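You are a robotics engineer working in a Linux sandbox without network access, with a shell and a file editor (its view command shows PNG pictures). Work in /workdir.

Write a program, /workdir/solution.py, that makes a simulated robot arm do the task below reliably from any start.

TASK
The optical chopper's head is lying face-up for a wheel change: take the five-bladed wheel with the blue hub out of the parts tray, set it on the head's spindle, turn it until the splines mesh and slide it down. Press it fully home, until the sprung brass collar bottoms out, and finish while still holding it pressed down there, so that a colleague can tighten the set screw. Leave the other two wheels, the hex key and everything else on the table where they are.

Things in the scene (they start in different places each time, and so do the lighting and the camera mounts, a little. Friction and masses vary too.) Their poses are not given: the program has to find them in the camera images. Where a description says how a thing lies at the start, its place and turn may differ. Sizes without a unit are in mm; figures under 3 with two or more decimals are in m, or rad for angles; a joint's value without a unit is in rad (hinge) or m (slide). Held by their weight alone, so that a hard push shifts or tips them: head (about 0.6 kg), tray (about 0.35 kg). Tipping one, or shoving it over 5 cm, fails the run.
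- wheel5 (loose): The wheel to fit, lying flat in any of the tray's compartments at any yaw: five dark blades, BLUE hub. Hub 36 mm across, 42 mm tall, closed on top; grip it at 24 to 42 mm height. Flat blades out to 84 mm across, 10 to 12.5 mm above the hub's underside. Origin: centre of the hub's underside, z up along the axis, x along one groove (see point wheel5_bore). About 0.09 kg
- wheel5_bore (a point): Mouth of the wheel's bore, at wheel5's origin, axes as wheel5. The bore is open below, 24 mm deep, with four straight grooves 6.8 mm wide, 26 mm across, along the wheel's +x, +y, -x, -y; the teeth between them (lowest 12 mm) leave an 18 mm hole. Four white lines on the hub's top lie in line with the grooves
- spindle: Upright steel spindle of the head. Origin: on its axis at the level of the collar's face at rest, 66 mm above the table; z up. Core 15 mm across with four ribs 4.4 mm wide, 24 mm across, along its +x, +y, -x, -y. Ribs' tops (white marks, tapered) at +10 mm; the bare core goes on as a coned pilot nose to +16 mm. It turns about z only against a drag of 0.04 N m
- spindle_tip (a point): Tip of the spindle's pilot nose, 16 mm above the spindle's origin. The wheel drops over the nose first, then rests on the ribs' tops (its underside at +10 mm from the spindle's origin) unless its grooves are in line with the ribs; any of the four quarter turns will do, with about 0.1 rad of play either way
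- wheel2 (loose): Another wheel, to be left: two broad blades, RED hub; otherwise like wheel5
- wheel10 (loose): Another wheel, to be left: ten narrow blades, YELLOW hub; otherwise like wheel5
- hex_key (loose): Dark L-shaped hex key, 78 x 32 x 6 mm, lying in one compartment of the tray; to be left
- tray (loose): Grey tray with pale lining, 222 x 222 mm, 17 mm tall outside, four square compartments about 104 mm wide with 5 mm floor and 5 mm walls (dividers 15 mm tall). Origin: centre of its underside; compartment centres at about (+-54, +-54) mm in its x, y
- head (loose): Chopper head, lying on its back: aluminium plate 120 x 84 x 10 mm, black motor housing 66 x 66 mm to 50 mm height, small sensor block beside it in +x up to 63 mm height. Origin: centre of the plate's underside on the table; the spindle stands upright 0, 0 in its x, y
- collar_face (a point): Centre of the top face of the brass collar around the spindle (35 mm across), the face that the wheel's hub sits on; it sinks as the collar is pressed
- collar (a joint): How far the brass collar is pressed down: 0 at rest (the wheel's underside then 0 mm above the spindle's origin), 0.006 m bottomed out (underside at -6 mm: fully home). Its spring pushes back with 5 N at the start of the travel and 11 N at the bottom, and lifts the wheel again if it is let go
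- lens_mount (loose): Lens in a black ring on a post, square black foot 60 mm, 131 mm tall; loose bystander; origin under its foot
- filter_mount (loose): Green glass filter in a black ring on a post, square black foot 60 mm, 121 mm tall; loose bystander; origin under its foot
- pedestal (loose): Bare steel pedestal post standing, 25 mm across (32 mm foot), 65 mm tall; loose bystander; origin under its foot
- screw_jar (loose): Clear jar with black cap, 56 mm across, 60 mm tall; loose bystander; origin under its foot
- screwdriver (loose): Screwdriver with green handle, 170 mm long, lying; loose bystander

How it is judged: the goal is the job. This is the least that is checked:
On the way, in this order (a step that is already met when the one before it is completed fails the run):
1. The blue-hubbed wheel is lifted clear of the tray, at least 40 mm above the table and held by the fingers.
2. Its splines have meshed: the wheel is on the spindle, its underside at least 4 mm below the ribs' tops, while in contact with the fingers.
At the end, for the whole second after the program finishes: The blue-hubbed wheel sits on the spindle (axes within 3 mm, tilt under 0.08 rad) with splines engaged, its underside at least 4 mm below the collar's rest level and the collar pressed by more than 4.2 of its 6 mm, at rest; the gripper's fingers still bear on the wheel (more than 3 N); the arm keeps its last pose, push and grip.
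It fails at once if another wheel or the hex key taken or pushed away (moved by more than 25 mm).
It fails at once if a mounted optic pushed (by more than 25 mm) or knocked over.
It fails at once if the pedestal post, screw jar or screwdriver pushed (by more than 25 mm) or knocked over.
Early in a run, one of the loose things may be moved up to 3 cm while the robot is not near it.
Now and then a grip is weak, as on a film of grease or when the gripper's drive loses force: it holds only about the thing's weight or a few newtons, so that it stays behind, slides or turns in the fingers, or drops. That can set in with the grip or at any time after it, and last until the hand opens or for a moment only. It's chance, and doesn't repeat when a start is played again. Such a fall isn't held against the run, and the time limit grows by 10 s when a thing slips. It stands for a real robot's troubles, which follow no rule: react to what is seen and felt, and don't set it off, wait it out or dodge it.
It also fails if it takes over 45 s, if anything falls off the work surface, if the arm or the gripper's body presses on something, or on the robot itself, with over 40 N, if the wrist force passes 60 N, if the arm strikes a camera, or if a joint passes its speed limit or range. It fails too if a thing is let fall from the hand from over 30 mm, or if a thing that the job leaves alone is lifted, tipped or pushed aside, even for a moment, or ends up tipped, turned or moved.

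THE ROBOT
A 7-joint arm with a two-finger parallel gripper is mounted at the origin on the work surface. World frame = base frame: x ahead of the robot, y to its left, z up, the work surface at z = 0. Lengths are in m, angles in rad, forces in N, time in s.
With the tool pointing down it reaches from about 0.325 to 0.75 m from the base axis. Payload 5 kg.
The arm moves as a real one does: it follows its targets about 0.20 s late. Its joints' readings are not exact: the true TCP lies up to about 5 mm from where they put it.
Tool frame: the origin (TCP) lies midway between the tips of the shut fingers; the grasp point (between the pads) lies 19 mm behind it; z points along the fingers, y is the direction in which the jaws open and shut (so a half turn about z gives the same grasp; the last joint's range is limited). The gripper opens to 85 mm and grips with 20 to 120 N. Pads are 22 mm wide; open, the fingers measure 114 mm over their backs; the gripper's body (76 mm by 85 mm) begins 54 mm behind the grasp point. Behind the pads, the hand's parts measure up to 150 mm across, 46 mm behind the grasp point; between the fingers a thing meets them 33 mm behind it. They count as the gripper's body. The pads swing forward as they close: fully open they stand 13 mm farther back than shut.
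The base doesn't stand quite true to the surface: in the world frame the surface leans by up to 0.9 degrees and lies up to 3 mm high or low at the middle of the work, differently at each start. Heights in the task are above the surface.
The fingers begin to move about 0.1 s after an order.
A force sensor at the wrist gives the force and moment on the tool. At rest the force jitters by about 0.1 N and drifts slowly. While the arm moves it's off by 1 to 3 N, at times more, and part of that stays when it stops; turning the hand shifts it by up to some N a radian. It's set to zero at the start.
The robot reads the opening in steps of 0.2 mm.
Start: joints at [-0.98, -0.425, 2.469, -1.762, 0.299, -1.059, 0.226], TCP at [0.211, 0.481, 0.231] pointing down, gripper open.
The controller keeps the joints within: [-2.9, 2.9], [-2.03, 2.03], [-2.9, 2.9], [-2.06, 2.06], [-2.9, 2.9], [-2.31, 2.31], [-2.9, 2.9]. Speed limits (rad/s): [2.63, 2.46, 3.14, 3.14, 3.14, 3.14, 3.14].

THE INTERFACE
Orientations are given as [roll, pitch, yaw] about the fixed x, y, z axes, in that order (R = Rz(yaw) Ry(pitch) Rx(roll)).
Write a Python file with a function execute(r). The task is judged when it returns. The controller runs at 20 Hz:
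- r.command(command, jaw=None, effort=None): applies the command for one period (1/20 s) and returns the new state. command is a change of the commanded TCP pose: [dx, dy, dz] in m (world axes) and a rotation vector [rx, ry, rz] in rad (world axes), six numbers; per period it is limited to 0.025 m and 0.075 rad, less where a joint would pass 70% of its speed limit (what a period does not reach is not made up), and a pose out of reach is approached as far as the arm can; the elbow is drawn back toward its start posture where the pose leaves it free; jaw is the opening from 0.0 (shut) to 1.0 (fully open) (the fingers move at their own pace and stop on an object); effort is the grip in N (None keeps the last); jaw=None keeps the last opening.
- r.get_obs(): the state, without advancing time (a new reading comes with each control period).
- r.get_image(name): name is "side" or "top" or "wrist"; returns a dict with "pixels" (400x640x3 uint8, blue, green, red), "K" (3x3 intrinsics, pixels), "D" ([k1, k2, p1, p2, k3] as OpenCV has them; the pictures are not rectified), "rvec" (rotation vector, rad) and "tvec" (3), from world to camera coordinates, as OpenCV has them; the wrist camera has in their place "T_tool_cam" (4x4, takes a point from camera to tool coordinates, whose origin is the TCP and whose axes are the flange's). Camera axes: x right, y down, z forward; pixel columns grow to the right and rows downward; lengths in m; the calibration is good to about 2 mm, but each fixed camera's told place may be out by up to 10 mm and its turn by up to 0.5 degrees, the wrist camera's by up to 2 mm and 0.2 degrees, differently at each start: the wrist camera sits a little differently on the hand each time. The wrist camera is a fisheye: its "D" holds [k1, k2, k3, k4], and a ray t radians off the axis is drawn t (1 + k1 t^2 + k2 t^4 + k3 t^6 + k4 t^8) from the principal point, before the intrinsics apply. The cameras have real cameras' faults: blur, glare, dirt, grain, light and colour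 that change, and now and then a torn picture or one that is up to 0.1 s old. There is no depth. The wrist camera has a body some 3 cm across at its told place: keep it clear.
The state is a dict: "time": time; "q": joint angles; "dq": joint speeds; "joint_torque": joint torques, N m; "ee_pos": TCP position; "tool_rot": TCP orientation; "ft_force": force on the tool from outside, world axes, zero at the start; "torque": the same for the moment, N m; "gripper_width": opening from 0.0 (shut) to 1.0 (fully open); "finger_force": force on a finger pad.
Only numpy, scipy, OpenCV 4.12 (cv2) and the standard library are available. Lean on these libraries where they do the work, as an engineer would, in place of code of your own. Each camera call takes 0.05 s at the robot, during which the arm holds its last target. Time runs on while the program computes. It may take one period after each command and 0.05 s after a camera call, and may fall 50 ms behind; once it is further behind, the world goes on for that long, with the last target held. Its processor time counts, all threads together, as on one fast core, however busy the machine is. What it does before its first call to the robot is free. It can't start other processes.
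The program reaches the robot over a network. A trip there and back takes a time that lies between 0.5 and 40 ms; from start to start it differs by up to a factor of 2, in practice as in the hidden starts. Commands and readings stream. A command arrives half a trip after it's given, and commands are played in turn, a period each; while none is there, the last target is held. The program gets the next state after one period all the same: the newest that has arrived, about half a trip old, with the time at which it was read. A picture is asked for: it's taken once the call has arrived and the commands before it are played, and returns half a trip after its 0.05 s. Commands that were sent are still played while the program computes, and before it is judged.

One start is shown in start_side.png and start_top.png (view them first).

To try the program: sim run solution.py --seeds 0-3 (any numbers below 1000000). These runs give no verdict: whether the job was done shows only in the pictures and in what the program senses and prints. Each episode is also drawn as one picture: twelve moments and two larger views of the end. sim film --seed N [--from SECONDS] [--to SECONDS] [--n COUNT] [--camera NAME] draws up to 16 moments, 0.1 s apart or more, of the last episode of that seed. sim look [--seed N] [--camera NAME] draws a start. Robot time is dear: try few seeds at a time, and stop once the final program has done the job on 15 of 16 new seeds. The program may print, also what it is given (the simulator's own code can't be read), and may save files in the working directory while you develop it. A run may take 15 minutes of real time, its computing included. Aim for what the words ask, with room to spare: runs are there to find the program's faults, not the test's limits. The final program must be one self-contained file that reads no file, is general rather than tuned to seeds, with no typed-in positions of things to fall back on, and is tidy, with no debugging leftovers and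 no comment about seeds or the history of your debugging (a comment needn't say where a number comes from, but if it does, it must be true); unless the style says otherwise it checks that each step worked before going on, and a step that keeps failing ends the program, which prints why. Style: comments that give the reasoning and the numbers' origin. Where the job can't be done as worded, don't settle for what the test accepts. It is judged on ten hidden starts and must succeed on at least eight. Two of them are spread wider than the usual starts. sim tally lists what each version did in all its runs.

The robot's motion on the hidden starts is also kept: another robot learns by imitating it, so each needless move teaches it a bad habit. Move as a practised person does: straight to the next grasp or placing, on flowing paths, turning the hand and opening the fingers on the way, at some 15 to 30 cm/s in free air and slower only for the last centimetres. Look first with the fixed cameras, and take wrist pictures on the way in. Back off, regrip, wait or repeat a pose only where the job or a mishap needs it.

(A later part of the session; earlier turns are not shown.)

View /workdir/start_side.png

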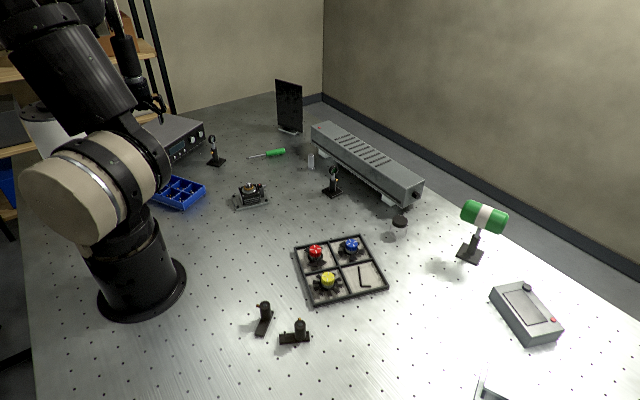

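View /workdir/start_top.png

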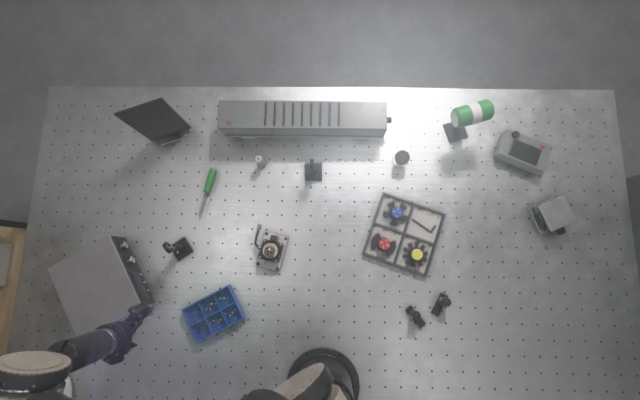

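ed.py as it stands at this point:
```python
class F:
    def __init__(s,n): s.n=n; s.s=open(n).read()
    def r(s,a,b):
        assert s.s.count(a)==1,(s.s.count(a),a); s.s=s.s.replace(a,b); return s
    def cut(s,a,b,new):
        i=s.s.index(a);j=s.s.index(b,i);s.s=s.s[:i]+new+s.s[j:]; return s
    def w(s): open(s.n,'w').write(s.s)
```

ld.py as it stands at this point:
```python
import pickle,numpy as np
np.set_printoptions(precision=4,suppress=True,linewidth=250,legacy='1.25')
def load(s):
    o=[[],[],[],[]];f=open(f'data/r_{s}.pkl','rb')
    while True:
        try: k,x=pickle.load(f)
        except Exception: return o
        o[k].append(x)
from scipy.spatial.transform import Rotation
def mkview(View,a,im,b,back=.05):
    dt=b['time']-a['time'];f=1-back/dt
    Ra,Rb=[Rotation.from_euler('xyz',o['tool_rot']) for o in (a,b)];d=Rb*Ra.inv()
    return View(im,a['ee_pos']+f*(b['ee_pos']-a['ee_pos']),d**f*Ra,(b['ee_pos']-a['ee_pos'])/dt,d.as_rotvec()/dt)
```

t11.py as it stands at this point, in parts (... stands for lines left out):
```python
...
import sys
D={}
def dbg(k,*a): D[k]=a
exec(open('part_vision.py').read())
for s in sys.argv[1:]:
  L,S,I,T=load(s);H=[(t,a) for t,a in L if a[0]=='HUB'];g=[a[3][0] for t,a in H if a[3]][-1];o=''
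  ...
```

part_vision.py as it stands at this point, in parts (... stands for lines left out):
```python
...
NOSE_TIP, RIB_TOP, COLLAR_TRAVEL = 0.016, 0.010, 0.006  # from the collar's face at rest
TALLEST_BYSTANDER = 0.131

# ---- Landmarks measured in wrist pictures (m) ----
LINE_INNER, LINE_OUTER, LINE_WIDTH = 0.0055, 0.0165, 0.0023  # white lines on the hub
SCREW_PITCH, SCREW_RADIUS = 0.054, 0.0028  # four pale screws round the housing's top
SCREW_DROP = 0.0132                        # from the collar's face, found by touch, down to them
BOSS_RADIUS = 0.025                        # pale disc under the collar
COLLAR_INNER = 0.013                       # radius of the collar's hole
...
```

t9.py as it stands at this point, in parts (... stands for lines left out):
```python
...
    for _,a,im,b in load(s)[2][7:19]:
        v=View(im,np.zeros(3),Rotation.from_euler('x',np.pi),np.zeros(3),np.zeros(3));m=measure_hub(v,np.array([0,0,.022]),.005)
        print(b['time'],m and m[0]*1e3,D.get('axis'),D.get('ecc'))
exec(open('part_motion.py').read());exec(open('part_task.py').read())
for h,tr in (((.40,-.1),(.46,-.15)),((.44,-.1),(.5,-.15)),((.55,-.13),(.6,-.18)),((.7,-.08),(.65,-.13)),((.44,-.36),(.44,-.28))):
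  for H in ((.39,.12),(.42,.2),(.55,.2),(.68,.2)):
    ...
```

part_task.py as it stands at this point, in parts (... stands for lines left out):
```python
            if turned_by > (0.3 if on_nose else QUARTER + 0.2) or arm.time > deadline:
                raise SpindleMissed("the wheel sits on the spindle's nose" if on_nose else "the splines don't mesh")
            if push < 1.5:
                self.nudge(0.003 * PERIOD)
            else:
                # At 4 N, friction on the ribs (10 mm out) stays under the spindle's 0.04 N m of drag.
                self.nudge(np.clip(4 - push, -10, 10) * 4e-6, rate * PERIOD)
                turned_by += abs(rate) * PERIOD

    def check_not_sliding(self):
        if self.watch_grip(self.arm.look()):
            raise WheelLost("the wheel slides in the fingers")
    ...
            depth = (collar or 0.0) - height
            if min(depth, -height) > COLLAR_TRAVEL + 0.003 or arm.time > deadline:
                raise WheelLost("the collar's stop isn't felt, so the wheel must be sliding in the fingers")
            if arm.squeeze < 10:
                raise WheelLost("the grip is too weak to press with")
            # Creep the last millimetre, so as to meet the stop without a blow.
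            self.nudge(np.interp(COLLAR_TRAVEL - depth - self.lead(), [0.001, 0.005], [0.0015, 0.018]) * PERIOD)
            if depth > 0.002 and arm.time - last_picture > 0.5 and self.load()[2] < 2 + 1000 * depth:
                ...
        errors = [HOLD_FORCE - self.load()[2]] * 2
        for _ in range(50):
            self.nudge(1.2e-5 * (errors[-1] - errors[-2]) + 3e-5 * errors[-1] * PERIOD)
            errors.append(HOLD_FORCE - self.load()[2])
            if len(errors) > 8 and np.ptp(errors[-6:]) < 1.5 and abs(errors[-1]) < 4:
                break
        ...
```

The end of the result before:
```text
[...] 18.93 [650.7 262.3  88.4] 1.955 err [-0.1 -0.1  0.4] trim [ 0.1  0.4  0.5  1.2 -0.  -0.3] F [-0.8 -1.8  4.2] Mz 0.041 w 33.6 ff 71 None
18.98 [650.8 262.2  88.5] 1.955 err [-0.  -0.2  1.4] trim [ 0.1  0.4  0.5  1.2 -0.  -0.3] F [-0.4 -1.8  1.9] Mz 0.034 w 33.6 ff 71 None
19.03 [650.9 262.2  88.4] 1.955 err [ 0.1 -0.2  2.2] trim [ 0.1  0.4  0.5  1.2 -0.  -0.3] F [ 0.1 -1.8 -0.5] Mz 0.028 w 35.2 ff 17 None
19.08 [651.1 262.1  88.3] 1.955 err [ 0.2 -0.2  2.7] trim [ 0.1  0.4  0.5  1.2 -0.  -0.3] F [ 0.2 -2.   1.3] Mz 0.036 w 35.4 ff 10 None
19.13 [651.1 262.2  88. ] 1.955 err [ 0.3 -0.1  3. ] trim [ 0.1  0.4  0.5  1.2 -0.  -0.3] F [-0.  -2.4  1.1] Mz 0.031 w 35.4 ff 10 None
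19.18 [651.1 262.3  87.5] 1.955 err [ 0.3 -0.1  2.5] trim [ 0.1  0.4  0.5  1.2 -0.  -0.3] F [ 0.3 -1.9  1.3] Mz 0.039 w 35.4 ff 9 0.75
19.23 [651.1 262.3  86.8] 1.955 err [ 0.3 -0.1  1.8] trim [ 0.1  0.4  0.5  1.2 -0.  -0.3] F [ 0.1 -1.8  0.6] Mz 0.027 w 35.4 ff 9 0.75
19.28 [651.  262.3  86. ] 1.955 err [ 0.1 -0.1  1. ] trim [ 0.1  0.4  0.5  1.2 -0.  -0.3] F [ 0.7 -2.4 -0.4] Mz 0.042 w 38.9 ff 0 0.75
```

```bash
cd /workdir; python3 - <<'E'
from ed import F
f=F('part_vision.py')
f.r("0.0055, 0.0165,","0.0055, 0.0164,").r("0.0132 ","0.0136 ").r("# ---- Landmarks measured in wrist pictures (m) ----","# ---- Landmarks measured in wrist pictures and trimmed until sight agreed with touch (m) ----").r("from the collar's face, found by touch, down to them","from the collar's face down to their heads")
f.w()
f=F('part_task.py')
f.r("self.nudge(0.003 * PERIOD)","self.nudge(0.005 * PERIOD)")
f.r("""            if arm.squeeze < 10:
                raise WheelLost("the grip is too weak to press with")
""","            self.check_squeeze()\n")
f.r("            errors.append(HOLD","            self.check_squeeze()\n            errors.append(HOLD")
f.r("    def check_not_sliding",'''    def check_squeeze(self):
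        if self.arm.squeeze < 0.7 * LIGHT_GRIP:
            raise WheelLost("the grip is too weak to press with")

    def check_not_sliding''')
f.w()
E
cat > t14.py <<'E'
from ld import *
def dbg(*a):pass
exec(open('part_vision.py').read())
_ap=agreed_peak
def agreed_peak(p,a,b,al=lambda x,y:True):
    v,pt=_ap(p,a,b,al);v2,p2=_ap(p,a,b,lambda x,y:al(x,y)&(np.hypot(x-pt[0],y-pt[1])>.08));print('%.2f / %.2f'%(v,v2),p2[:2],end='   ');return v,pt
for s in (0,1,2,3,4,5,8,10,11,14,15,16,17,18):
    I=load(s)[2];top,side=View(I[0][2]),View(I[1][2]);h=survey_hub(top,side);survey_spindle(top,side,*survey_tray(top,h));print(s)
E
python3 t14.py; cat > mk.sh <<'E'
cat part_vision.py part_motion.py part_task.py | grep -v -e '^ *dbg(' -e '#DBG' > solution.py
E
sh mk.sh; awk 'length>120{print FILENAME": "FNR}' solution.py; sed -n '/^# The job/,$p' solution.py
```

```bash
cd /workdir; sed -n '1,/^# The job/p' solution.py
```

```text
0.51 / 0.02 [0.474 0.513]   0.94 / 0.61 [ 0.21  -0.342]   0
0.44 / 0.03 [0.324 0.66 ]   1.06 / 0.58 [0.177 0.273]   1
0.55 / 0.03 [0.081 0.66 ]   1.09 / 0.60 [0.768 0.045]   2
0.33 / 0.03 [0.765 0.21 ]   1.07 / 0.64 [ 0.207 -0.351]   3
0.47 / 0.04 [0.534 0.582]   1.36 / 0.66 [ 0.249 -0.306]   4
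0.40 / 0.02 [0.108 0.534]   1.18 / 0.67 [0.159 0.582]   5
0.41 / 0.02 [0.471 0.468]   1.27 / 0.57 [0.423 0.45 ]   8
0.47 / 0.03 [0.072 0.66 ]   1.35 / 0.54 [0.519 0.492]   10
0.31 / 0.02 [ 0.342 -0.303]   1.30 / 0.53 [0.123 0.351]   11
0.37 / 0.02 [ 0.621 -0.147]   1.18 / 0.67 [ 0.654 -0.012]   14
0.45 / 0.01 [ 0.558 -0.342]   1.29 / 0.61 [0.513 0.414]   15
0.48 / 0.02 [0.429 0.477]   1.29 / 0.57 [ 0.777 -0.021]   16
0.35 / 0.04 [0.186 0.66 ]   1.24 / 0.71 [ 0.198 -0.333]   17
0.35 / 0.03 [0.09 0.66]   1.27 / 0.54 [0.006 0.591]   18
solution.py: 255
solution.py: 875
# The job
# ======================================================================================

GRIP_DEPTH = 0.023  # TCP below the hub's top: the pads cover the grip band, 6 mm clear of the blades
APPROACH_JAW = 0.75                   # 64 mm: 14 mm of room on either side of the hub
LIGHT_GRIP, FIRM_GRIP = 25.0, 70.0    # N
WHEEL_WEIGHT = 0.9                    # N
EMPTY_HEIGHT = TALLEST_BYSTANDER + 0.02                           # of the TCP when crossing the table
CARRY_HEIGHT = TALLEST_BYSTANDER + 0.015 + HUB_HEIGHT - GRIP_DEPTH
HOVER = NOSE_TIP + 0.006              # the wheel's underside above the collar when feel takes over
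SEARCH = 0.05                         # a thing may be moved by 30 mm after a survey good to 15 mm
STOP_FORCE, HOLD_FORCE = 14.5, 22.0   # N; the spring alone gives 11 N at most
ATTEMPTS = 5


class Mishap(Exception):
    """A step did not work."""


class WheelLost(Mishap):
    """The wheel is not, or no longer, properly held: it has to be gripped anew."""


class SpindleMissed(Mishap):
    """The wheel is held, but the spindle has to be approached anew."""


class GiveUp(Exception):
    """There is no way to go on."""


def tilt_to(axis):
    """The smallest rotation that takes the vertical to an axis."""
    return Rotation.align_vectors([axis], [UP])[0]


def apart(a, b):
    return np.linalg.norm(a[:2] - b[:2])


class Job:
    def __init__(self, robot):
        self.arm = Arm(robot)
        self.hub, self.hub_axis = None, UP      # centre of the hub's top and its axis, where it lies
        self.hub_sightings = []                 # (top, axis, groove)
        self.spindle, self.head_yaw = None, None
        self.spindle_sightings = []
        self.ribs, self.rib_contrast = None, 0.0  # the ribs' yaw, from the clearest picture of them
        self.tray, self.tray_yaw = None, None
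        self.yaw = self.arm.yaw                 # the hand's yaw at the end of the present move
        self.fitting_yaw = None                 # as planned for the spindle
        self.lifting_yaw = None                 # and as it was when the carry began
        self.blocked_yaws = []                  # yaws at which the fingers met something
        # The held wheel is measured in the hand frame: as though the TCP stood at the origin,
        # with the grip's lean and no yaw.
        self.hand = leaning(0.0)
        self.grip_sightings = []                # (top, axis, groove) of the hub, in the hand frame
        self.expected_grip = None               # the same, from where the hub was seen to lie
        self.force_zero = self.arm.force
        self.last_held = None                   # time and place at which the wheel was last felt

    def run(self):
        self.survey()
        mishap = None
        for _ in range(ATTEMPTS):
            try:
                if isinstance(mishap, SpindleMissed):
                    self.back_off()
                else:
                    if mishap:
                        self.find_wheel_again()
                    self.reach()
                    self.grip()
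                if not self.on_spindle():
                    self.carry()
                self.mesh()
                self.press()
                return
            except Mishap as error:
                mishap = error
                print(f"{self.arm.time:.1f} s: {error}")
        raise GiveUp(f"{ATTEMPTS} attempts failed, the last because {mishap}")

    # ---- Finding things ----

    def survey(self):
        """Find wheel and head with the fixed cameras."""
        for _ in range(4):
            top, side = View(self.arm.picture("top")), View(self.arm.picture("side"))
            self.hub = survey_hub(top, side)
            if self.hub is not None:
                self.tray, self.tray_yaw = survey_tray(top, self.hub)
                self.spindle = survey_spindle(top, side, self.tray, self.tray_yaw)
                if self.spindle is not None:
                    return self.plan_grasp(reluctance=0.2)
        raise GiveUp("the fixed cameras don't show the " + ("blue hub" if self.hub is None else "head"))

    def plan_grasp(self, reluctance):
        """Choose the grip's yaw and lean, and the yaw at which the wheel will be fitted.

        A round hub can be gripped at any yaw, and with the hand leant about the jaws' axis.
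        `reluctance` weighs a change from the yaw that the hand is heading for.
        """
        turns = [0.0]
        if self.hub_sightings and self.ribs is not None:
            turns = wrap(self.ribs - heading(self.hub_sightings[-1][2]), QUARTER) + QUARTER * np.array([-1, 0, 1])
        yaw, lean, turn = np.meshgrid(self.yaw + np.arange(-50, 51) * 0.05, np.arange(13) * 0.025, turns)
        bearing = wrap(heading(self.spindle - self.hub) - yaw - turn)
        camera = (self.hub - self.tray) @ [1, 1j, 0] + 0.1 * np.exp(1j * yaw)
        overhang = turned(lambda x, y: np.maximum(abs(x), abs(y)), self.tray_yaw)(camera.real, camera.imag) - TRAY_HALF
        cost = (strain(self.hub - GRIP_DEPTH * UP, yaw, lean)
                + strain(self.home(), yaw + turn, lean, turn)
                # No more leaning and turning than is of use.
                + lean / 0.15 + reluctance * (yaw - self.yaw) ** 2 + 0.5 * turn ** 2
                # The camera has to lead on the way to the spindle, or the wheel hides it.
                + 0.2 * bearing ** 2 + beyond(abs(bearing), 1.3, 0.15)
                # If the wheel fell beside the head, facing the head keeps the fingers clear of it.
                + 5 * (apart(self.hub, self.spindle) < 0.11) * bearing ** 2
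                # With the jaws near a diagonal of the tray, the wide part of the hand stays over it.
                + beyond(abs(wrap(yaw - self.tray_yaw - np.pi / 4, QUARTER)), 0.35, 0.6)
                # A lean over 0.1 rad brings the camera down near the height of the mounted optics.
                + (overhang > 0.02) * beyond(lean, 0.1, 0.04)
                + sum(20 * (abs(wrap(yaw - blocked, np.pi)) < 0.7) for blocked in self.blocked_yaws))
        best = cost.argmin()
        self.yaw, self.fitting_yaw, self.hand = yaw.flat[best], (yaw + turn).flat[best], leaning(lean.flat[best])

    def home(self):
        """About where the TCP will be when the wheel is home."""
        return self.spindle + (HUB_HEIGHT - GRIP_DEPTH - COLLAR_TRAVEL) * UP

    def spindle_in_view(self):
        x, y, _ = self.arm.rot.inv().apply(self.spindle - self.arm.pos)
        return -0.04 < x < 0.1 and abs(y) < 0.15

    def watch_hub(self, view):
        seen = measure_hub(view, self.hub, SEARCH)
        if seen is None:
            return
        top, axis, groove = seen
        if np.linalg.norm(view.velocity[:2]) > 0.08:  # blur spoils the size and tilt, not the bearing
            top, axis = view.along_ray(top, self.hub[2]), self.hub_axis
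        self.hub_sightings.append((top, axis, groove))
        # The median of three outvotes a stale or torn picture, yet follows a thing that was moved.
        self.hub, axis, _ = np.median(self.hub_sightings[-3:], axis=0)
        self.hub_axis = axis / np.linalg.norm(axis)
        if len(self.hub_sightings) == 1:
            self.plan_grasp(reluctance=3.0)  # now the grooves are known, but the hand is nearly there

    def watch_spindle(self, view, carrying):
        if carrying and self.spindle_sightings and apart(view.tool_pos, self.spindle) < 0.03:
            # The wheel hides the collar now. Two screws will do to correct the place, though
            # not the height, if they agree with what is known.
            seen = measure_screws(view, self.spindle, [self.head_yaw], 2)
            if seen is None or abs(wrap(seen[1] - self.head_yaw)) > 0.03 or abs(seen[0][2] - self.spindle[2]) > 0.003:
                return
            self.spindle_sightings.append(view.along_ray(seen[0], self.spindle[2]))
        else:
            collar = find_collar(view, self.spindle, SEARCH)
            if collar is None:
                return
            seen = measure_screws(view, collar, np.radians(np.arange(0, 90, 2)), 3)
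            if seen is None:
                if not self.spindle_sightings:
                    self.spindle = collar
                return
            origin, self.head_yaw = seen
            self.spindle_sightings.append(origin)
            contrast, ribs = measure_ribs(view, origin)
            if contrast > max(self.rib_contrast, 0.15):
                self.rib_contrast, self.ribs = contrast, ribs
        self.spindle = np.median(self.spindle_sightings[-3:], axis=0)

    def watch_grip(self, view):
        """Measure the wheel in the hand. Returns whether it has moved there."""
        top = self.grip_pose()[0]
        hand_view = View(view.image, np.zeros(3), self.hand, np.zeros(3), np.zeros(3))
        seen = measure_hub(hand_view, top, 0.005)
        if seen is None:
            return False
        # The hub's bearing is far steadier than its distance; the camera looks in at 33 degrees,
        # so a slide along the fingers shows in it too.
        moved = bool(self.grip_sightings) and apart(hand_view.along_ray(seen[0], top[2]), top) > 0.0008
        self.grip_sightings = ([] if moved else self.grip_sightings) + [seen]
        return moved

    def grip_pose(self):
        """The held hub's top, axis and groove yaw in the hand frame."""
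        sightings = self.grip_sightings or [self.expected_grip]
        top, axis, _ = np.median(sightings, axis=0)
        axis = axis / np.linalg.norm(axis) if len(sightings) > 2 else UP  # one odd picture can feign a tilt
        return top, axis, median_angle([heading(groove) for _, _, groove in sightings[:-4:-1]], QUARTER)

    def bore(self):
        """Where the mouth of the held wheel's bore is, from the spindle's origin."""
        top, axis, _ = self.grip_pose()
        return self.arm.pos + (self.arm.rot * self.hand.inv()).apply(top - HUB_HEIGHT * axis) - self.spindle

    def on_spindle(self):
        bore = self.bore()
        return np.linalg.norm(bore[:2]) < 0.004 and bore[2] < NOSE_TIP

    def find_wheel_again(self):
        """Open the hand and look for the wheel: under it, then from afar, then from higher up."""
        arm = self.arm
        place = self.hub if self.last_held is None else self.last_held[1]
        self.last_held = None
        for _ in range(8):  # the fingers open and the wheel comes to rest
            arm.step(jaw=APPROACH_JAW)
        self.yaw = arm.yaw
        for raised in (False, True):
            if raised:
                above = np.append(place[:2], CARRY_HEIGHT + 0.04), yawed(self.yaw) * self.hand
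                self.move(above, above[0][2], lambda: None)
            # It may lie on the table or in the tray, on the head, or on the spindle.
            for height in sorted((0.045, 0.08, 0.115), key=lambda z: abs(arm.pos[2] - z)):
                seen = measure_hub(arm.look(), np.append(place[:2], height), 0.1)
                if seen is not None:
                    self.hub, self.hub_axis, _ = seen
                    if self.hub_axis[2] < np.cos(0.7):
                        raise GiveUp("the wheel has fallen on its side")
                    self.hub_sightings = [seen]
                    if apart(self.hub, self.spindle) > 0.01:
                        self.plan_grasp(reluctance=1.0)
                    return
            far = survey_hub(View(arm.picture("top")), View(arm.picture("side")))
            place = place if far is None else far
        raise GiveUp("the top of the blue hub is nowhere to be seen")

    # ---- Moving in free air ----

    def load(self):
        return self.arm.force - self.force_zero

    def check_held(self):
        arm = self.arm
        if arm.opening > 0.028 and arm.squeeze > 0.1:
            self.last_held = arm.time, arm.pos
        elif arm.opening <= 0.028 or arm.time - self.last_held[0] > 0.4:
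            raise WheelLost("the wheel slipped out of the fingers")

    def move(self, pose, height, check):
        travel(self.arm, arch(self.arm.aim_pos, pose[0], height, 0.03, 0), lambda: pose, lambda _: False, None, check)

    def grasp_pose(self):
        """The hand's pose with the hub's axis through the middle of where the pads touch."""
        rot = tilt_to(self.hub_axis) * yawed(self.yaw) * self.hand
        return self.hub + GRIP_DEPTH / 2 * (rot.apply([0, 0, 1]) - self.hub_axis), rot

    def hover_pose(self):
        """The hand's pose that holds the wheel level over the spindle, grooves in line with ribs."""
        top, axis, groove = self.grip_pose()
        if self.ribs is not None:
            turns = wrap(self.ribs - groove - self.yaw, QUARTER) + QUARTER * np.array([-1, 0, 1])
            yaws = self.yaw + turns
            awkward = strain(self.home(), yaws, self.hand.as_euler("xyz")[1], yaws - self.lifting_yaw)
            self.yaw = yaws[(awkward + 2 * turns ** 2).argmin()]
        turn = yawed(self.yaw) * tilt_to(axis).inv()
        return self.spindle + (HOVER + HUB_HEIGHT) * UP - turn.apply(top), turn * self.hand

    def reach(self):
        """Bring the open fingers round the hub, with a glance at the spindle's ribs in passing."""
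        arm = self.arm

        def near_hub():
            return apart(arm.pos, self.hub) < 0.12

        def wants_picture(_):
            return near_hub() or (self.spindle_in_view() and self.ribs is None)

        def use_picture(view):
            if near_hub():
                self.watch_hub(view)
            else:
                self.watch_spindle(view, carrying=False)

        def check():
            if not self.hub_sightings and arm.aim_pos[2] < self.hub[2] + 0.015:
                raise WheelLost("the wrist camera doesn't see the hub where it was expected")
            if self.load()[2] > 12:  # well above the sensor's errors in motion
                self.blocked_yaws.append(arm.yaw)
                arm.step(arm.pos + 0.01 * UP)
                self.move((arm.pos + 0.05 * UP, arm.aim_rot), arm.pos[2] + 0.05, lambda: None)
                raise WheelLost("the fingers met something on the way to the hub")

        end = self.grasp_pose()[0]
        span = apart(arm.aim_pos, end)
        height = EMPTY_HEIGHT if span > 0.05 else max(arm.aim_pos[2], end[2] + min(0.05, 3 * span))
        self.force_zero = arm.force
        travel(arm, arch(arm.aim_pos, end, height, 0.02, 0.04), self.grasp_pose, wants_picture, use_picture, check,
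               APPROACH_JAW)
        # The fingers take 0.3 s to arrive, which is time enough for the last 4 mm.
        for _ in range(50):
            arm.step(*self.grasp_pose(), free=True)
            check()
            if np.linalg.norm(arm.pos - arm.aim_pos) < 0.004 and apart(arm.pos, arm.aim_pos) < 0.002:
                return
        raise WheelLost("the arm can't reach the hub")

    def grip(self):
        """Close on the hub.

        The pads swing forward as they squeeze, which would ram the wheel into what it lies on.
        So the grip starts light and is made firm only once the wheel is on its way.
        """
        arm = self.arm
        arm.effort = LIGHT_GRIP
        self.force_zero = arm.force - WHEEL_WEIGHT * UP
        for _ in range(20):
            before = arm.opening
            arm.step(jaw=0.0)
            if arm.opening < 0.04 and before - arm.opening < 0.001:
                break
        self.last_held, self.grip_sightings = (arm.time, arm.pos), []
        if abs(arm.opening - 2 * HUB_RADIUS) > 0.005:
            raise WheelLost(f"the fingers closed to {1000 * arm.opening:.0f} mm, not on the hub")
        to_hand = self.hand * arm.rot.inv()
        top = to_hand.apply(self.hub - arm.pos) * [1, 0, 1]  # the fingers centre it between them
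        self.expected_grip = top, UP, to_hand.apply(self.hub_sightings[-1][2])
        self.watch_grip(arm.look())

    def carry(self):
        """Take the wheel over all bystanders to just above the spindle's nose, splines in line."""
        arm = self.arm
        start = arm.aim_pos
        self.spindle_sightings, self.rib_contrast = [], 0.0  # the head may have moved since it was last seen
        self.yaw, self.lifting_yaw = self.fitting_yaw, arm.yaw

        def wants_picture(since):
            return self.spindle_in_view() or since > 0.37

        def use_picture(view):
            self.watch_grip(view)
            if self.spindle_in_view():
                self.watch_spindle(view, carrying=True)

        def check():
            if arm.pos[2] > start[2] + 0.001:
                arm.effort = FIRM_GRIP
            self.check_held()

        travel(arm, arch(start, self.hover_pose()[0], CARRY_HEIGHT, 0.02, 0.01), self.hover_pose,
               wants_picture, use_picture, check)
        # The core has 1.5 mm of play in the teeth; the arm's lag may use up a third of it.
        for count in range(40):
            arm.step(*self.hover_pose(), free=True)
            self.check_held()
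            if (apart(arm.pos, arm.aim_pos) < 0.0006 and abs(arm.pos[2] - arm.aim_pos[2]) < 0.003
                    and (arm.rot * arm.aim_rot.inv()).magnitude() < 0.03):
                break
            if count % 3 == 1:
                use_picture(arm.look())
        else:
            self.fitting_yaw = self.yaw - QUARTER  # a clockwise turn frees a blocked elbow (see strain)
            raise SpindleMissed("the arm doesn't settle over the spindle")
        self.fitting_yaw = self.yaw
        if not self.spindle_sightings:
            raise SpindleMissed("the wrist camera didn't see the spindle")
        self.force_zero = arm.force

    def back_off(self):
        """Lift the wheel and draw it back until it no longer hides the spindle."""
        arm = self.arm
        ways = self.fitting_yaw + np.array([0.0, 1.0, -1.0])
        places = [np.append(self.spindle[:2] - 0.07 * np.array([np.cos(way), np.sin(way)]), CARRY_HEIGHT) for way in ways]
        place = min(places, key=lambda place: strain(place, arm.yaw, 0.0))
        self.move((place, arm.aim_rot), CARRY_HEIGHT, self.check_held)

    # ---- Working by feel ----

    def nudge(self, down, turn=0.0):
        """One period in contact: go down and turn by so much, and give way to sideways force."""
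        arm = self.arm
        sideways = self.load()[:2]
        # Up to 1.5 N is sensor error, and up to 30 % of the push is friction.
        excess = sideways - limited(sideways, 1.5 + 0.3 * abs(self.load()[2]))
        twist = yawed(turn)
        axis = self.spindle + self.bore()
        arm.step(axis + twist.apply(arm.aim_pos - axis) + np.append(limited(5e-5 * excess, 0.0002), -down),
                 twist * arm.aim_rot)
        self.check_held()

    def lead(self):
        """How much farther down the lagging arm would go if no more steps were sent."""
        return -self.arm.pending[2]

    def mesh(self):
        """Lower the wheel over the nose and into the splines."""
        deadline = self.arm.time + 5
        while (height := self.bore()[2]) > RIB_TOP - 0.005:
            if height > NOSE_TIP + 0.002:  # still in free air: the best moment to zero the sensor
                self.force_zero = self.force_zero + 0.3 * self.load()
            if self.load()[2] > 7:
                self.nudge(-self.lead() - 0.0005)
                return self.turn_to_mesh()
            if self.arm.time > deadline:
                raise SpindleMissed("the wheel doesn't go down")
            # The arm is stiff (some 100 N/mm) and stops late, so it passes the ribs' tops slowly.
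            from_ribs = abs(height - self.lead() - RIB_TOP)
            self.nudge(np.interp(from_ribs, [0.002, 0.005], [0.007, 0.018]) * PERIOD)

    def turn_to_mesh(self):
        """The wheel has been stopped above the splines: turn it, bearing lightly, until it drops."""
        arm = self.arm
        rate = -np.copysign(0.4, wrap(arm.yaw - heading(self.spindle)))  # toward the joint's middle
        turned_by, deadline = 0.0, arm.time + 9
        while (height := self.bore()[2]) > RIB_TOP - 0.005:
            push = self.load()[2]
            on_nose = height > RIB_TOP + 0.003
            if turned_by > (0.3 if on_nose else QUARTER + 0.2) or arm.time > deadline:
                raise SpindleMissed("the wheel sits on the spindle's nose" if on_nose else "the splines don't mesh")
            if push < 1.5:
                self.nudge(0.005 * PERIOD)
            else:
                # At 4 N, friction on the ribs (10 mm out) stays under the spindle's 0.04 N m of drag.
                self.nudge(np.clip(4 - push, -10, 10) * 4e-6, rate * PERIOD)
                turned_by += abs(rate) * PERIOD

    def check_squeeze(self):
        if self.arm.squeeze < 0.7 * LIGHT_GRIP:
            raise WheelLost("the grip is too weak to press with")

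    def check_not_sliding(self):
        if self.watch_grip(self.arm.look()):
            raise WheelLost("the wheel slides in the fingers")

    def press(self):
        """Push the collar down to its stop, and settle on a force that keeps it there."""
        arm = self.arm
        arm.effort = FIRM_GRIP
        collar = None  # height at which the spring was first felt
        last_picture, deadline = arm.time, arm.time + 6
        while self.load()[2] < STOP_FORCE:
            height = self.bore()[2]
            if self.load()[2] < 3:
                collar = None
            elif collar is None:
                collar = height
            depth = (collar or 0.0) - height
            if min(depth, -height) > COLLAR_TRAVEL + 0.003 or arm.time > deadline:
                raise WheelLost("the collar's stop isn't felt, so the wheel must be sliding in the fingers")
            self.check_squeeze()
            # Creep the last millimetre, so as to meet the stop without a blow.
            self.nudge(np.interp(COLLAR_TRAVEL - depth - self.lead(), [0.001, 0.005], [0.0015, 0.018]) * PERIOD)
            if depth > 0.002 and arm.time - last_picture > 0.5 and self.load()[2] < 2 + 1000 * depth:
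                self.check_not_sliding()  # that is 3 N less than the spring gives at this depth
                last_picture = arm.time

        # Take back most of the motion still on its way. Against the stop, the force follows the
        # target by some 100 N/mm with a lag of about 1 s, which suits a gentle PI law.
        self.nudge(-0.7 * self.lead())
        errors = [HOLD_FORCE - self.load()[2]] * 2
        for _ in range(50):
            self.nudge(1.2e-5 * (errors[-1] - errors[-2]) + 3e-5 * errors[-1] * PERIOD)
            self.check_squeeze()
            errors.append(HOLD_FORCE - self.load()[2])
            if len(errors) > 8 and np.ptp(errors[-6:]) < 1.5 and abs(errors[-1]) < 4:
                break
        self.check_not_sliding()
        if self.load()[2] < STOP_FORCE:
            raise WheelLost("the grip doesn't hold the push")
        # It's the true stop if the spring's travel was felt, or if sight (good to 2 mm) puts it there.
        if max(collar or 0.0, 0.001) - self.bore()[2] < COLLAR_TRAVEL - 0.001:
            raise SpindleMissed("the wheel is jammed short of home")


def execute(r):
    job = Job(r)
    try:
        job.run()
        print(f"The wheel is home, held down with {job.load()[2]:.0f} N.")
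    except GiveUp as reason:
        print(f"Stopped: {reason}.")
```

```text
"""Fit the blue-hubbed chopper wheel on the head's spindle and hold it pressed home.

The fixed cameras find the wheel, the tray and the head to some 15 mm. Wrist pictures taken
on the way in refine that to about half a millimetre and show how the grooves and the ribs
lie, so the hand turns them into line while it carries the wheel. The same camera measures
the wheel in the hand and the spindle, so its mounting error largely cancels. The last two
centimetres are done by feel.
"""
import cv2
import numpy as np
from scipy.spatial.transform import Rotation

cv2.setNumThreads(1)  # all threads' time is charged, so more of them gain nothing

# ---- Sizes from the task description (m) ----
HUB_RADIUS, HUB_HEIGHT = 0.018, 0.042
TRAY_HALF, TRAY_FLOOR, TRAY_RIM = 0.111, 0.005, 0.016
COLLAR_HEIGHT, COLLAR_RADIUS = 0.066, 0.0175
NOSE_TIP, RIB_TOP, COLLAR_TRAVEL = 0.016, 0.010, 0.006  # from the collar's face at rest
TALLEST_BYSTANDER = 0.131

# ---- Landmarks measured in wrist pictures and trimmed until sight agreed with touch (m) ----
LINE_INNER, LINE_OUTER, LINE_WIDTH = 0.0055, 0.0164, 0.0023  # white lines on the hub
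SCREW_PITCH, SCREW_RADIUS = 0.054, 0.0028  # four pale screws round the housing's top
SCREW_DROP = 0.0136                        # from the collar's face down to their heads
BOSS_RADIUS = 0.025                        # pale disc under the collar
COLLAR_INNER = 0.013                       # radius of the collar's hole

# The wrist camera's rolling shutter, first row to last (s): the value at which the screws
# look squarest in pictures taken on the move.
READOUT = 0.035

UP = np.array([0.0, 0.0, 1.0])
QUARTER = np.pi / 2


def wrap(angle, period=2 * np.pi):
    """The equivalent of an angle that is nearest to zero."""
    return (angle + period / 2) % period - period / 2


def median_angle(angles, period):
    """The one of the angles that lies closest to all the others."""
    angles = np.asarray(angles)
    return angles[np.abs(wrap(angles[:, None] - angles, period)).sum(1).argmin()]


# ======================================================================================
# Vision. Every picture is first resampled on a level plane at the height of what is
# sought. There things have their true size and shape, so drawn templates match them.
# ======================================================================================

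class View:
    """A picture together with the pose of the camera that took it."""

    def __init__(self, image, tool_pos=None, tool_rot=None, velocity=None, spin=None):
        self.image, self.pixels = image, image["pixels"]
        self.K, self.D = np.asarray(image["K"], float), np.asarray(image["D"], float)
        self.tool_pos, self.tool_rot, self.velocity, self.spin = tool_pos, tool_rot, velocity, spin
        if tool_pos is None:
            self.lens = cv2
            self.R = Rotation.from_rotvec(image["rvec"]).as_matrix().T
            self.eye = -self.R @ image["tvec"]
        else:
            self.lens = cv2.fisheye
            mount = np.asarray(image["T_tool_cam"])
            self.R = tool_rot.as_matrix() @ mount[:3, :3]
            self.eye = tool_pos + tool_rot.as_matrix() @ mount[:3, 3]

    def unskewed(self, points):
        """Seen points, corrected for the hand's motion while the rows were read out in turn."""
        rays = (points - self.eye) @ self.R
        delay = READOUT * self.K[1, 1] * np.arctan2(rays[:, 1:2], rays[:, 2:]) / self.pixels.shape[0]
        return points + delay * (self.velocity + np.cross(self.spin, points - self.tool_pos))

    def along_ray(self, point, height):
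        """Where the line of sight through a point meets a level plane."""
        return self.eye + (point - self.eye) * (height - self.eye[2]) / (point[2] - self.eye[2])


class Patch:
    """A square of a level plane as a view shows it: columns along world x, rows along y."""

    def __init__(self, view, centre, half, step):
        self.centre, self.step, self.mid = np.array(centre, float), step, round(half / step)
        to_camera = view.R.T @ np.column_stack([[step, 0, 0], [0, step, 0], self.point((0, 0)) - view.eye])
        size = 2 * self.mid + 1
        maps = view.lens.initUndistortRectifyMap(view.K, view.D, np.linalg.inv(to_camera), np.eye(3),
                                                 (size, size), cv2.CV_32FC1)
        self.bgr = cv2.remap(view.pixels, *maps, cv2.INTER_LINEAR).astype(np.float32)
        self.grey = cv2.cvtColor(self.bgr, cv2.COLOR_BGR2GRAY)

    def point(self, pixel):
        return self.centre + np.append((np.asarray(pixel) - self.mid) * self.step, 0)

    def tints(self):
        """How blue and how brassy each pixel is, whatever the light's strength and colour."""
        # The scene is mostly grey, so its median is the light's colour.
        light = np.median(self.bgr[::4, ::4].reshape(-1, 3), axis=0) + 20
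        b, g, r = cv2.split(self.bgr * (light.mean() / light))
        level = np.maximum(b, r) + 15  # the constant keeps grain in the dark from counting
        return np.maximum(b - np.maximum(r, g), 0) / level, np.maximum(np.minimum(r - g, g - b), 0) / level


def draw(shape, half, step):
    """A square template of shape(x, y), anti-aliased by drawing it three times finer."""
    size = 2 * round(half / step) + 1
    axis = (np.arange(3 * size) - (3 * size - 1) / 2) * step / 3
    fine = shape(*np.meshgrid(axis, axis)).astype(np.float32)
    return cv2.resize(fine, (size, size), interpolation=cv2.INTER_AREA)


def turned(shape, yaw):
    c, s = np.cos(yaw), np.sin(yaw)
    return lambda x, y: shape(c * x + s * y, c * y - s * x)


def ring(inner, outer):
    return lambda x, y: (np.hypot(x, y) >= inner) & (np.hypot(x, y) < outer)


def hub_lines(x, y):
    along, across = np.maximum(abs(x), abs(y)), np.minimum(abs(x), abs(y))
    return (along > LINE_INNER) & (along < LINE_OUTER) & (across < LINE_WIDTH / 2)


def tray_walls(x, y):
    outer, inner = np.maximum(abs(x), abs(y)), np.minimum(abs(x), abs(y))
    return (outer < TRAY_HALF) & ((outer > TRAY_HALF - 0.006) | (inner < 0.003))


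def housing_top(x, y):
    """Black 66 mm square with the pale boss in it, on a pale ground."""
    radius = np.hypot(x, y)
    return np.select([radius < COLLAR_INNER, radius < BOSS_RADIUS, np.maximum(abs(x), abs(y)) < 0.033],
                     [0.6, 1.0, 0.0], 0.6)


def spot_filter(inner, outer, surround, step):
    """Kernel for the mean over a ring less the mean over the rest of a wider disc."""
    spot = draw(ring(inner, outer), surround, step)
    rest = draw(ring(0, surround), surround, step) - spot
    return spot / spot.sum() - rest / rest.sum()


def correlate(image, template):
    """Normalised correlation, indexed by the pixel under the template's centre."""
    return np.pad(cv2.matchTemplate(image, template, cv2.TM_CCOEFF_NORMED), template.shape[0] // 2)


def peak(score):
    _, value, _, pixel = cv2.minMaxLoc(score)
    return value, np.array(pixel)


# Patch steps (m), each near the size of a pixel of the camera that it is used with.
MAP_STEP, COARSE_STEP, FINE_STEP = 0.003, 0.001, 0.0004
QUARTER_YAWS = np.arange(9) * QUARTER / 9
HOUSINGS = [draw(turned(housing_top, yaw), 0.036, MAP_STEP) for yaw in QUARTER_YAWS[::2]]
CROSSES = [cv2.GaussianBlur(draw(turned(hub_lines, yaw), 0.013, COARSE_STEP), (0, 0), 0.7) for yaw in QUARTER_YAWS]
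LINES = draw(hub_lines, 0.02, FINE_STEP)
LINES_MASK = (draw(ring(0, LINE_OUTER + 0.001), 0.02, FINE_STEP) > 0.5).astype(np.uint8)
SCREW = cv2.GaussianBlur(draw(ring(0, SCREW_RADIUS), 0.004, FINE_STEP), (0, 0), 1.0)
FAR_HUB = spot_filter(0, HUB_RADIUS, 0.045, MAP_STEP)
FAR_COLLAR = spot_filter(0, COLLAR_RADIUS, 0.035, MAP_STEP)
NEAR_HUB = spot_filter(0, HUB_RADIUS, 0.035, COARSE_STEP)
NEAR_COLLAR = spot_filter(COLLAR_INNER, COLLAR_RADIUS, 0.025, COARSE_STEP)


def table_patch(view, height):
    """All of the table that the arm can reach in front of itself (0.75 m), and a margin."""
    return Patch(view, [0.45, 0, height], 0.66, MAP_STEP)


def agreed_peak(patch, top_score, side_score, allowed=lambda x, y: True):
    """The place within reach that both fixed cameras favour; either may be smudged there."""
    x, y = np.meshgrid(*[(np.arange(2 * patch.mid + 1) - patch.mid) * patch.step + c for c in patch.centre[:2]])
    mask = (np.hypot(x, y) > 0.3) & (np.hypot(x, y) < 0.8) & (x > 0) & allowed(x, y)
    slack = np.ones((17, 17), np.uint8)  # their calibrations can disagree by some 25 mm
    value, pixel = peak((top_score + 0.9 * cv2.dilate(side_score, slack) + 0.1 * side_score) * mask)
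    return value, patch.point(pixel)


def survey_hub(top, side):
    """Centre of the blue hub's top to some 15 mm, or None."""
    # Blue in the surround counts treble against a place, which rules out large blue things.
    kernel = np.where(FAR_HUB > 0, FAR_HUB, 3 * FAR_HUB)
    patches = [table_patch(view, TRAY_FLOOR + HUB_HEIGHT) for view in (top, side)]
    scores = [np.maximum(cv2.filter2D(patch.tints()[0], -1, kernel), 0) for patch in patches]
    value, point = agreed_peak(patches[0], *scores)
    return point if value > 0.05 else None


def survey_tray(top, hub):
    """Centre and yaw (modulo a quarter turn) of the tray round the hub, from its dark walls."""
    patch = Patch(top, [hub[0], hub[1], TRAY_RIM], 0.26, MAP_STEP)
    thin_dark = cv2.morphologyEx(np.log(patch.grey + 10), cv2.MORPH_BLACKHAT, np.ones((5, 5), np.uint8))
    walls = cv2.GaussianBlur(draw(tray_walls, 0.16, MAP_STEP), (0, 0), 1.0)
    mid = walls.shape[0] // 2
    fits = []
    for degrees in range(0, 90, 6):
        template = cv2.warpAffine(walls, cv2.getRotationMatrix2D((mid, mid), -degrees, 1), walls.shape)
        fits.append((*peak(correlate(thin_dark, template)), np.radians(degrees)))
    value, pixel, yaw = max(fits, key=lambda fit: fit[0])
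    return patch.point(pixel), yaw


def survey_spindle(top, side, tray, tray_yaw):
    """The spindle's origin to some 15 mm, from the housing's pattern and the collar's brass."""
    above, oblique = table_patch(top, COLLAR_HEIGHT), table_patch(side, COLLAR_HEIGHT)
    pattern = np.max([correlate(above.grey, housing) for housing in HOUSINGS], axis=0)
    brass = [np.clip(cv2.filter2D(patch.tints()[1], -1, FAR_COLLAR) * 10, 0, 0.3) for patch in (above, oblique)]
    # The tray is left out because the yellow wheel looks much like the head from afar.
    outside = turned(lambda x, y: np.maximum(abs(x), abs(y)) > TRAY_HALF, tray_yaw)
    value, point = agreed_peak(above, pattern + brass[0], brass[1], lambda x, y: outside(x - tray[0], y - tray[1]))
    return point if value > 0.6 else None


def white_lines(patch):
    """Thin white lines on blue, scaled to one wherever they lie.

    The ratio of red to blue outlasts both the fingers' shadows and a sheen on the hub.
    """
    blue, _, red = cv2.split(patch.bgr)
    whiteness = cv2.GaussianBlur((red + 4) / (np.maximum(blue, red) + 8), (0, 0), 0.00032 / patch.step)
    window = cv2.getStructuringElement(cv2.MORPH_ELLIPSE, (2 * int(np.ceil(LINE_WIDTH / patch.step)) + 1,) * 2)
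    lines = cv2.morphologyEx(whiteness, cv2.MORPH_TOPHAT, window)
    return lines / np.maximum(cv2.blur(cv2.dilate(lines, window), (5, 5)), 0.3 * lines.max() + 0.005)


def measure_hub(view, guess, search):
    """The blue hub in a wrist view: (centre of its top, its axis, a groove's direction) or None."""
    wide = Patch(view, guess, search + 0.03, COARSE_STEP)
    blueness, pixel = peak(cv2.filter2D(wide.tints()[0], -1, NEAR_HUB))
    if blueness < 0.05:
        return None
    near = Patch(view, wide.point(pixel), 0.028, COARSE_STEP)
    lines = white_lines(near)
    fits = [(*peak(correlate(lines, cross)), yaw) for cross, yaw in zip(CROSSES, QUARTER_YAWS)]
    _, pixel, yaw = max(fits, key=lambda fit: fit[0])
    fine = Patch(view, near.point(pixel), 0.02, FINE_STEP)
    warp = cv2.getRotationMatrix2D((fine.mid, fine.mid), np.degrees(yaw), 1).astype(np.float32)
    try:
        match, warp = cv2.findTransformECC(white_lines(fine), LINES, warp, cv2.MOTION_AFFINE,
                                           (cv2.TERM_CRITERIA_COUNT | cv2.TERM_CRITERIA_EPS, 25, 1e-4), LINES_MASK, 5)
    except cv2.error:  # raised when the alignment diverges
        return None
    if match < 0.75:
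        return None
    model = 0.011 * np.array([[1.0, 0, 0], [0, 1, 0], [-1, 0, 0], [0, -1, 0]])
    pixels = cv2.transform(model[None, :, :2] / FINE_STEP + fine.mid, cv2.invertAffineTransform(warp))[0]
    seen = np.array([fine.point(pixel) for pixel in pixels])
    rays = (seen - view.eye) @ view.R
    rvec = cv2.Rodrigues(view.R.T @ Rotation.from_rotvec(yaw * UP).as_matrix())[0]
    rvec, tvec = cv2.solvePnPRefineVVS(model, rays[:, :2] / rays[:, 2:], np.eye(3), None, rvec, rays.mean(0)[:, None].copy())
    axes = view.R @ cv2.Rodrigues(rvec)[0]
    # A level hub reads as tilted by up to 0.05 rad, so only a larger tilt is believed.
    if axes[2, 2] < np.cos(0.07):
        return view.eye + view.R @ tvec.ravel(), axes[:, 2], axes[:, 0]
    top, yaw, _ = level_fit(view, model[:, 0] + 1j * model[:, 1], seen)
    return top, UP, np.array([np.cos(yaw), np.sin(yaw), 0])


def level_fit(view, model, seen):
    """Origin, yaw and worst misfit of a level pattern (complex x + iy) seen at points of a patch.

    The pattern's apparent size gives its distance, so the patch's height need not be right.
    """
    design = np.column_stack([np.ones(len(model)), model])
    seen = view.unskewed(seen)
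    height = seen[:, 2].mean()
    flat = np.array([complex(*view.along_ray(point, height)[:2]) for point in seen])
    origin, gain = np.linalg.lstsq(design, flat, rcond=None)[0]
    point = view.eye + (np.array([origin.real, origin.imag, height]) - view.eye) / abs(gain)
    return point, np.angle(gain), abs(origin + gain * model - flat).max()


def find_collar(view, guess, search):
    """The brass ring's centre, taken to lie at the guess's height, or None."""
    patch = Patch(view, guess, search + 0.025, COARSE_STEP)
    brass, pixel = peak(cv2.filter2D(patch.tints()[1], -1, NEAR_COLLAR))
    return patch.point(pixel) if brass > 0.025 else None


def measure_screws(view, guess, yaws, needed):
    """The spindle's origin and the head's yaw from the housing's screws, or None.

    The guess must be good to 3 mm and one of the yaws right. The screws stay in sight after
    the carried wheel has hidden the spindle itself.
    """
    patch = Patch(view, guess - SCREW_DROP * UP, 0.05, FINE_STEP)
    dots = correlate(patch.grey, SCREW)
    slack = round(0.004 / FINE_STEP)
    model = SCREW_PITCH / 2 * np.array([1 + 1j, -1 + 1j, -1 - 1j, 1 - 1j])
    places = np.exp(1j * np.asarray(yaws))[:, None] * model / FINE_STEP
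    cols, rows = (np.rint(part).astype(int) + patch.mid for part in (places.real, places.imag))
    nearby = cv2.dilate(dots, np.ones((2 * slack - 3,) * 2, np.uint8))
    best = (nearby[rows, cols] ** 3).sum(1).argmax()  # cubed, so that hidden screws have little say
    found, seen = [], []
    for screw, col, row in zip(model, cols[best], rows[best]):
        match, pixel = peak(dots[row - slack:row + slack + 1, col - slack:col + slack + 1])
        u, v = pixel + [col - slack, row - slack]
        if match > 0.75 and patch.grey[v, u] > 0:  # black is beyond the picture's edge
            blob = cv2.moments(np.maximum(dots[v - 4:v + 5, u - 4:u + 5] - 0.7 * match, 0))
            found.append(screw)
            seen.append(patch.point([u - 4 + blob["m10"] / blob["m00"], v - 4 + blob["m01"] / blob["m00"]]))
    if len(found) < needed:
        return None
    point, yaw, misfit = level_fit(view, np.array(found), np.array(seen))
    return (point + SCREW_DROP * UP, yaw) if misfit < 0.0006 else None


def measure_ribs(view, spindle):
    """Yaw of the spindle's ribs (modulo a quarter turn) from their white marks: (contrast, yaw)."""
    centre = spindle + RIB_TOP * UP
    patch = Patch(view, 2 * centre - view.unskewed(centre[None])[0], 0.014, FINE_STEP)  # where this picture has it
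    # In the blue channel the brass behind the ribs is dark. One row for each degree.
    polar = cv2.warpPolar(patch.bgr[..., 0], (patch.mid, 360), (patch.mid, patch.mid), patch.mid, cv2.INTER_LINEAR)
    around = polar[:, round(0.0085 / FINE_STEP):round(0.0115 / FINE_STEP)].mean(1)
    # Keep what repeats four times a turn and is as narrow as a mark: harmonics 4, 8 and 12.
    spectrum = np.fft.rfft(around.reshape(4, 90).mean(0))
    profile = np.fft.irfft(np.append(0, spectrum[1:4]), 90)
    return profile.max() / (around.mean() + 1), np.radians(profile.argmax())


# ======================================================================================
# Motion
# ======================================================================================

PERIOD = 0.05
CRUISE_SPEED, TURN_SPEED = 0.27, 1.0  # m/s, rad/s
ACCELERATION, BRAKING = 0.7, 0.15     # m/s^2; braking gently leaves time for pictures
JAW_SPAN = 0.085
TOOL_LENGTH, SHOULDER_HEIGHT = 0.373, 0.363  # wrist to TCP, table to shoulder; fitted to joint readings
# The arm follows a blend of its past targets. Fitted to logged moves: nothing for
# 0.11 s, then two first-order lags of 0.06 s.
LAGS = np.arange(0.11, 0.6, 0.01)
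LAG_WEIGHTS = (LAGS - 0.11) * np.exp(-LAGS / 0.06)


def yawed(yaw):
    return Rotation.from_rotvec(yaw * UP)


def leaning(lean):
    """The tool pointing down at zero yaw, but with the wrist leant over toward the camera's side."""
    return Rotation.from_euler("xyz", [np.pi, lean, 0])


def heading(vector):
    return np.arctan2(vector[1], vector[0])


def limited(vector, length):
    return vector * min(1.0, length / max(np.linalg.norm(vector), 1e-12))


def ease(u):
    u = np.clip(u, 0, 1)
    return u * u * (3 - 2 * u)


class Arm:
    """The robot, commanded in absolute poses."""

    def __init__(self, robot):
        self.robot = robot
        self.read(robot.get_obs())
        self.aim_pos, self.aim_rot = self.pos, self.rot    # the pose last asked for
        self.sent_pos, self.sent_rot = self.pos, self.rot  # the sum of all steps sent
        self.log = [(-np.inf, self.pos, self.rot.as_quat())]
        self.pending = np.zeros(3)                         # motion sent but not yet made
        self.trim = np.zeros(6)                            # how far the arm ends up from what was sent
        self.effort = None                                 # grip force, sent with each step

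    def read(self, state):
        self.time, self.pos = state["time"], np.array(state["ee_pos"])
        self.rot, self.yaw = Rotation.from_euler("xyz", state["tool_rot"]), state["tool_rot"][2]
        self.force, self.squeeze = np.array(state["ft_force"]), state["finger_force"]
        self.opening = state["gripper_width"] * JAW_SPAN

    def step(self, pos=None, rot=None, jaw=None, free=False):
        """One period toward a pose (by default the last one). In free air errors are trimmed out."""
        self.aim_pos = self.aim_pos if pos is None else np.array(pos)
        self.aim_rot = self.aim_rot if rot is None else rot
        move = limited(self.aim_pos - self.trim[:3] - self.sent_pos, 0.025)
        turn = limited((Rotation.from_rotvec(-self.trim[3:]) * self.aim_rot * self.sent_rot.inv()).as_rotvec(), 0.075)
        self.sent_pos, self.sent_rot = self.sent_pos + move, Rotation.from_rotvec(turn) * self.sent_rot
        self.log = self.log[-20:] + [(self.time, self.sent_pos, self.sent_rot.as_quat())]
        self.read(self.robot.command([*move, *turn], jaw=jaw, effort=self.effort))
        times, places, quats = map(np.array, zip(*self.log))
        past = np.maximum(np.searchsorted(times, self.time - LAGS) - 1, 0)
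        lagged = np.average(places[past], 0, LAG_WEIGHTS)
        self.pending = self.sent_pos - lagged
        if free:
            # The controller drops parts of steps near joint limits and the arm sags a little.
            # Either shows as a gap between the arm and where its lag alone would leave it.
            lagged_rot = Rotation.from_quat(quats[past]).mean(LAG_WEIGHTS)
            gap = np.append(self.pos - lagged, (self.rot * lagged_rot.inv()).as_rotvec())
            self.trim += 0.15 * (gap - self.trim)

    def picture(self, camera):
        image = self.robot.get_image(camera)
        self.read(self.robot.get_obs())
        return image

    def look(self):
        """A view through the wrist camera."""
        time, pos, rot = self.time, self.pos, self.rot
        image = self.picture("wrist")
        lapse, move, turn = max(self.time - time, PERIOD), self.pos - pos, self.rot * rot.inv()
        share = 1 - PERIOD / lapse  # it was taken one period before the state that follows it
        return View(image, pos + share * move, turn ** share * rot, move / lapse, turn.as_rotvec() / lapse)


def arch(start, end, height, rise, fall):
    """Points of a path: straight up by `rise`, across at `height`, straight down by `fall`.

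    The corners are rounded. A start above `height` glides down along the way.
    """
    u = np.linspace(0, 1, 60)[:, None]
    track = start[:2] + u * (end[:2] - start[:2])
    # Within 0.49 m of the base the elbow meets its limit and swings out, so a straight
    # track that would cut in there is bowed outward just enough.
    radius = np.linalg.norm(track, axis=1, keepdims=True)
    bow = radius[0] + u * (radius[-1] - radius[0]) - radius
    shortfall = min(0.49, radius[0, 0], radius[-1, 0]) - radius
    track = track * (1 + np.clip((shortfall / (bow + 1e-6)).max(), 0, 1) * bow / radius)

    span = max(np.linalg.norm(end[:2] - start[:2]), 1e-6)
    corner = min(0.085, span / 2)

    def bezier(a, b, c):
        return (1 - u) ** 2 * a + 2 * u * (1 - u) * b + u ** 2 * c

    if start[2] < height:
        first = bezier([0, min(start[2] + rise, height)], [0, height], [corner, height])
    else:
        first = bezier([0, start[2]], [(span - corner) / 2, height], [span - corner, height])
    last = bezier([span - corner, height], [span, height], [span, min(end[2] + fall, height)])
    outline = np.vstack([[0, start[2]], first, last, [span, end[2]]])
    length = np.append(0, np.linalg.norm(np.diff(outline, axis=0), axis=1).cumsum())
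    across, z = (np.interp(np.linspace(0, length[-1], 300), length, column) for column in outline.T)
    return np.column_stack([*(np.interp(across / span, u[:, 0], column) for column in track.T), z])


def strain(place, yaw, lean, turn=0.0):
    """How awkward it is for the arm to have its TCP at a place; about 1 where it starts to matter.

    It's the wrist's place that counts, and a lean moves that. The numbers come from a model
    of the arm fitted to logged joint readings.
    """
    out = TOOL_LENGTH * np.sin(lean)
    x, y = place[0] + out * np.cos(yaw), place[1] + out * np.sin(yaw)
    stretch = np.hypot(np.hypot(x, y), place[2] + TOOL_LENGTH * np.cos(lean) - SHOULDER_HEIGHT)
    # Under 0.49 m from the shoulder the elbow is at its limit and has to swing out. After an
    # anticlockwise `turn` of the hand it swings the wrong way, where joint 3's limit stops it.
    cramped = beyond(0.495, stretch, 0.02) * (1 + 25 * np.maximum(turn - 0.2, 0))
    outstretched = beyond(stretch, 0.73, 0.01)
    # To the right, joint 1's limit ends the reach at this curve, and begins to tell 75 mm before it.
    rightmost = -0.375 + 1.7 * (x - 0.44) ** 2
    # The last joint is near its middle when the hand's yaw faces away from the base.
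    twisted = beyond(abs(wrap(yaw - heading(place))), 1.8, 0.25)
    return cramped + outstretched + beyond(rightmost + 0.075, y, 0.025) + twisted


def beyond(value, limit, scale):
    """A cost that is 0 up to the limit and 1 at `scale` past it."""
    return (np.maximum(value - limit, 0) / scale) ** 2


def timetable(points):
    """When to pass each point: speed up, cruise, and slow down over the last centimetres."""
    pieces = np.linalg.norm(np.diff(points, axis=0), axis=1) + 1e-9
    done = pieces.cumsum() - pieces / 2
    left = pieces.sum() - done
    speed = np.minimum(np.minimum(np.sqrt(2 * ACCELERATION * done), CRUISE_SPEED), np.sqrt(2 * BRAKING * left))
    return np.append(0, (pieces / speed).cumsum())


def travel(arm, points, goal, wants_picture, use_picture, check, jaw=None):
    """Follow a path, turning on the way, while wrist pictures refine the pose goal() at its end."""
    times = timetable(points)
    start_rot, planned_rot = arm.aim_rot, goal()[1]
    turn = planned_rot * start_rot.inv()
    # The turn is done after 80 % of the time; eased, it peaks at 1.5 times its mean speed.
    times *= max(1.0, 1.5 * turn.magnitude() / TURN_SPEED / (0.8 * times[-1]))
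    shift, shift_rate = np.zeros(6), np.zeros(6)  # how far the path has been bent toward goal()
    clock, pace, last_picture = 0.0, 1.0, arm.time
    while clock < times[-1]:
        pos, rot = goal()
        error = np.append(pos - points[-1], (rot * planned_rot.inv()).as_rotvec()) - shift
        wanted = np.append(limited(0.3 * error[:3], 0.005), limited(0.3 * error[3:], 0.06))
        shift_rate += 0.6 * (wanted - shift_rate)
        shift += shift_rate
        # After a late surprise, ease off until the correction fits before the last centimetres.
        needed = max(np.linalg.norm(error[:2]) / 0.05, np.linalg.norm(error[3:]) / 1.5)
        pace += 0.3 * ((1.0 if needed < max(times[-1] - clock - 0.5, 0.12) else 0.2) - pace)
        # A picture holds the target for about 0.07 s. Half of that is made up before it
        # and half after it, so that the hand keeps its speed.
        picture = arm.time - last_picture > 0.07 and wants_picture(arm.time - last_picture)
        clock += pace * (PERIOD + 0.035 * picture)
        arm.step([np.interp(clock, times, column) for column in points.T] + shift[:3],
                 Rotation.from_rotvec(shift[3:]) * turn ** ease(clock / (0.8 * times[-1])) * start_rot, jaw, free=True)
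        check()
        if picture:
            use_picture(arm.look())
            clock, last_picture = clock + pace * 0.035, arm.time


# ======================================================================================
# The job
```

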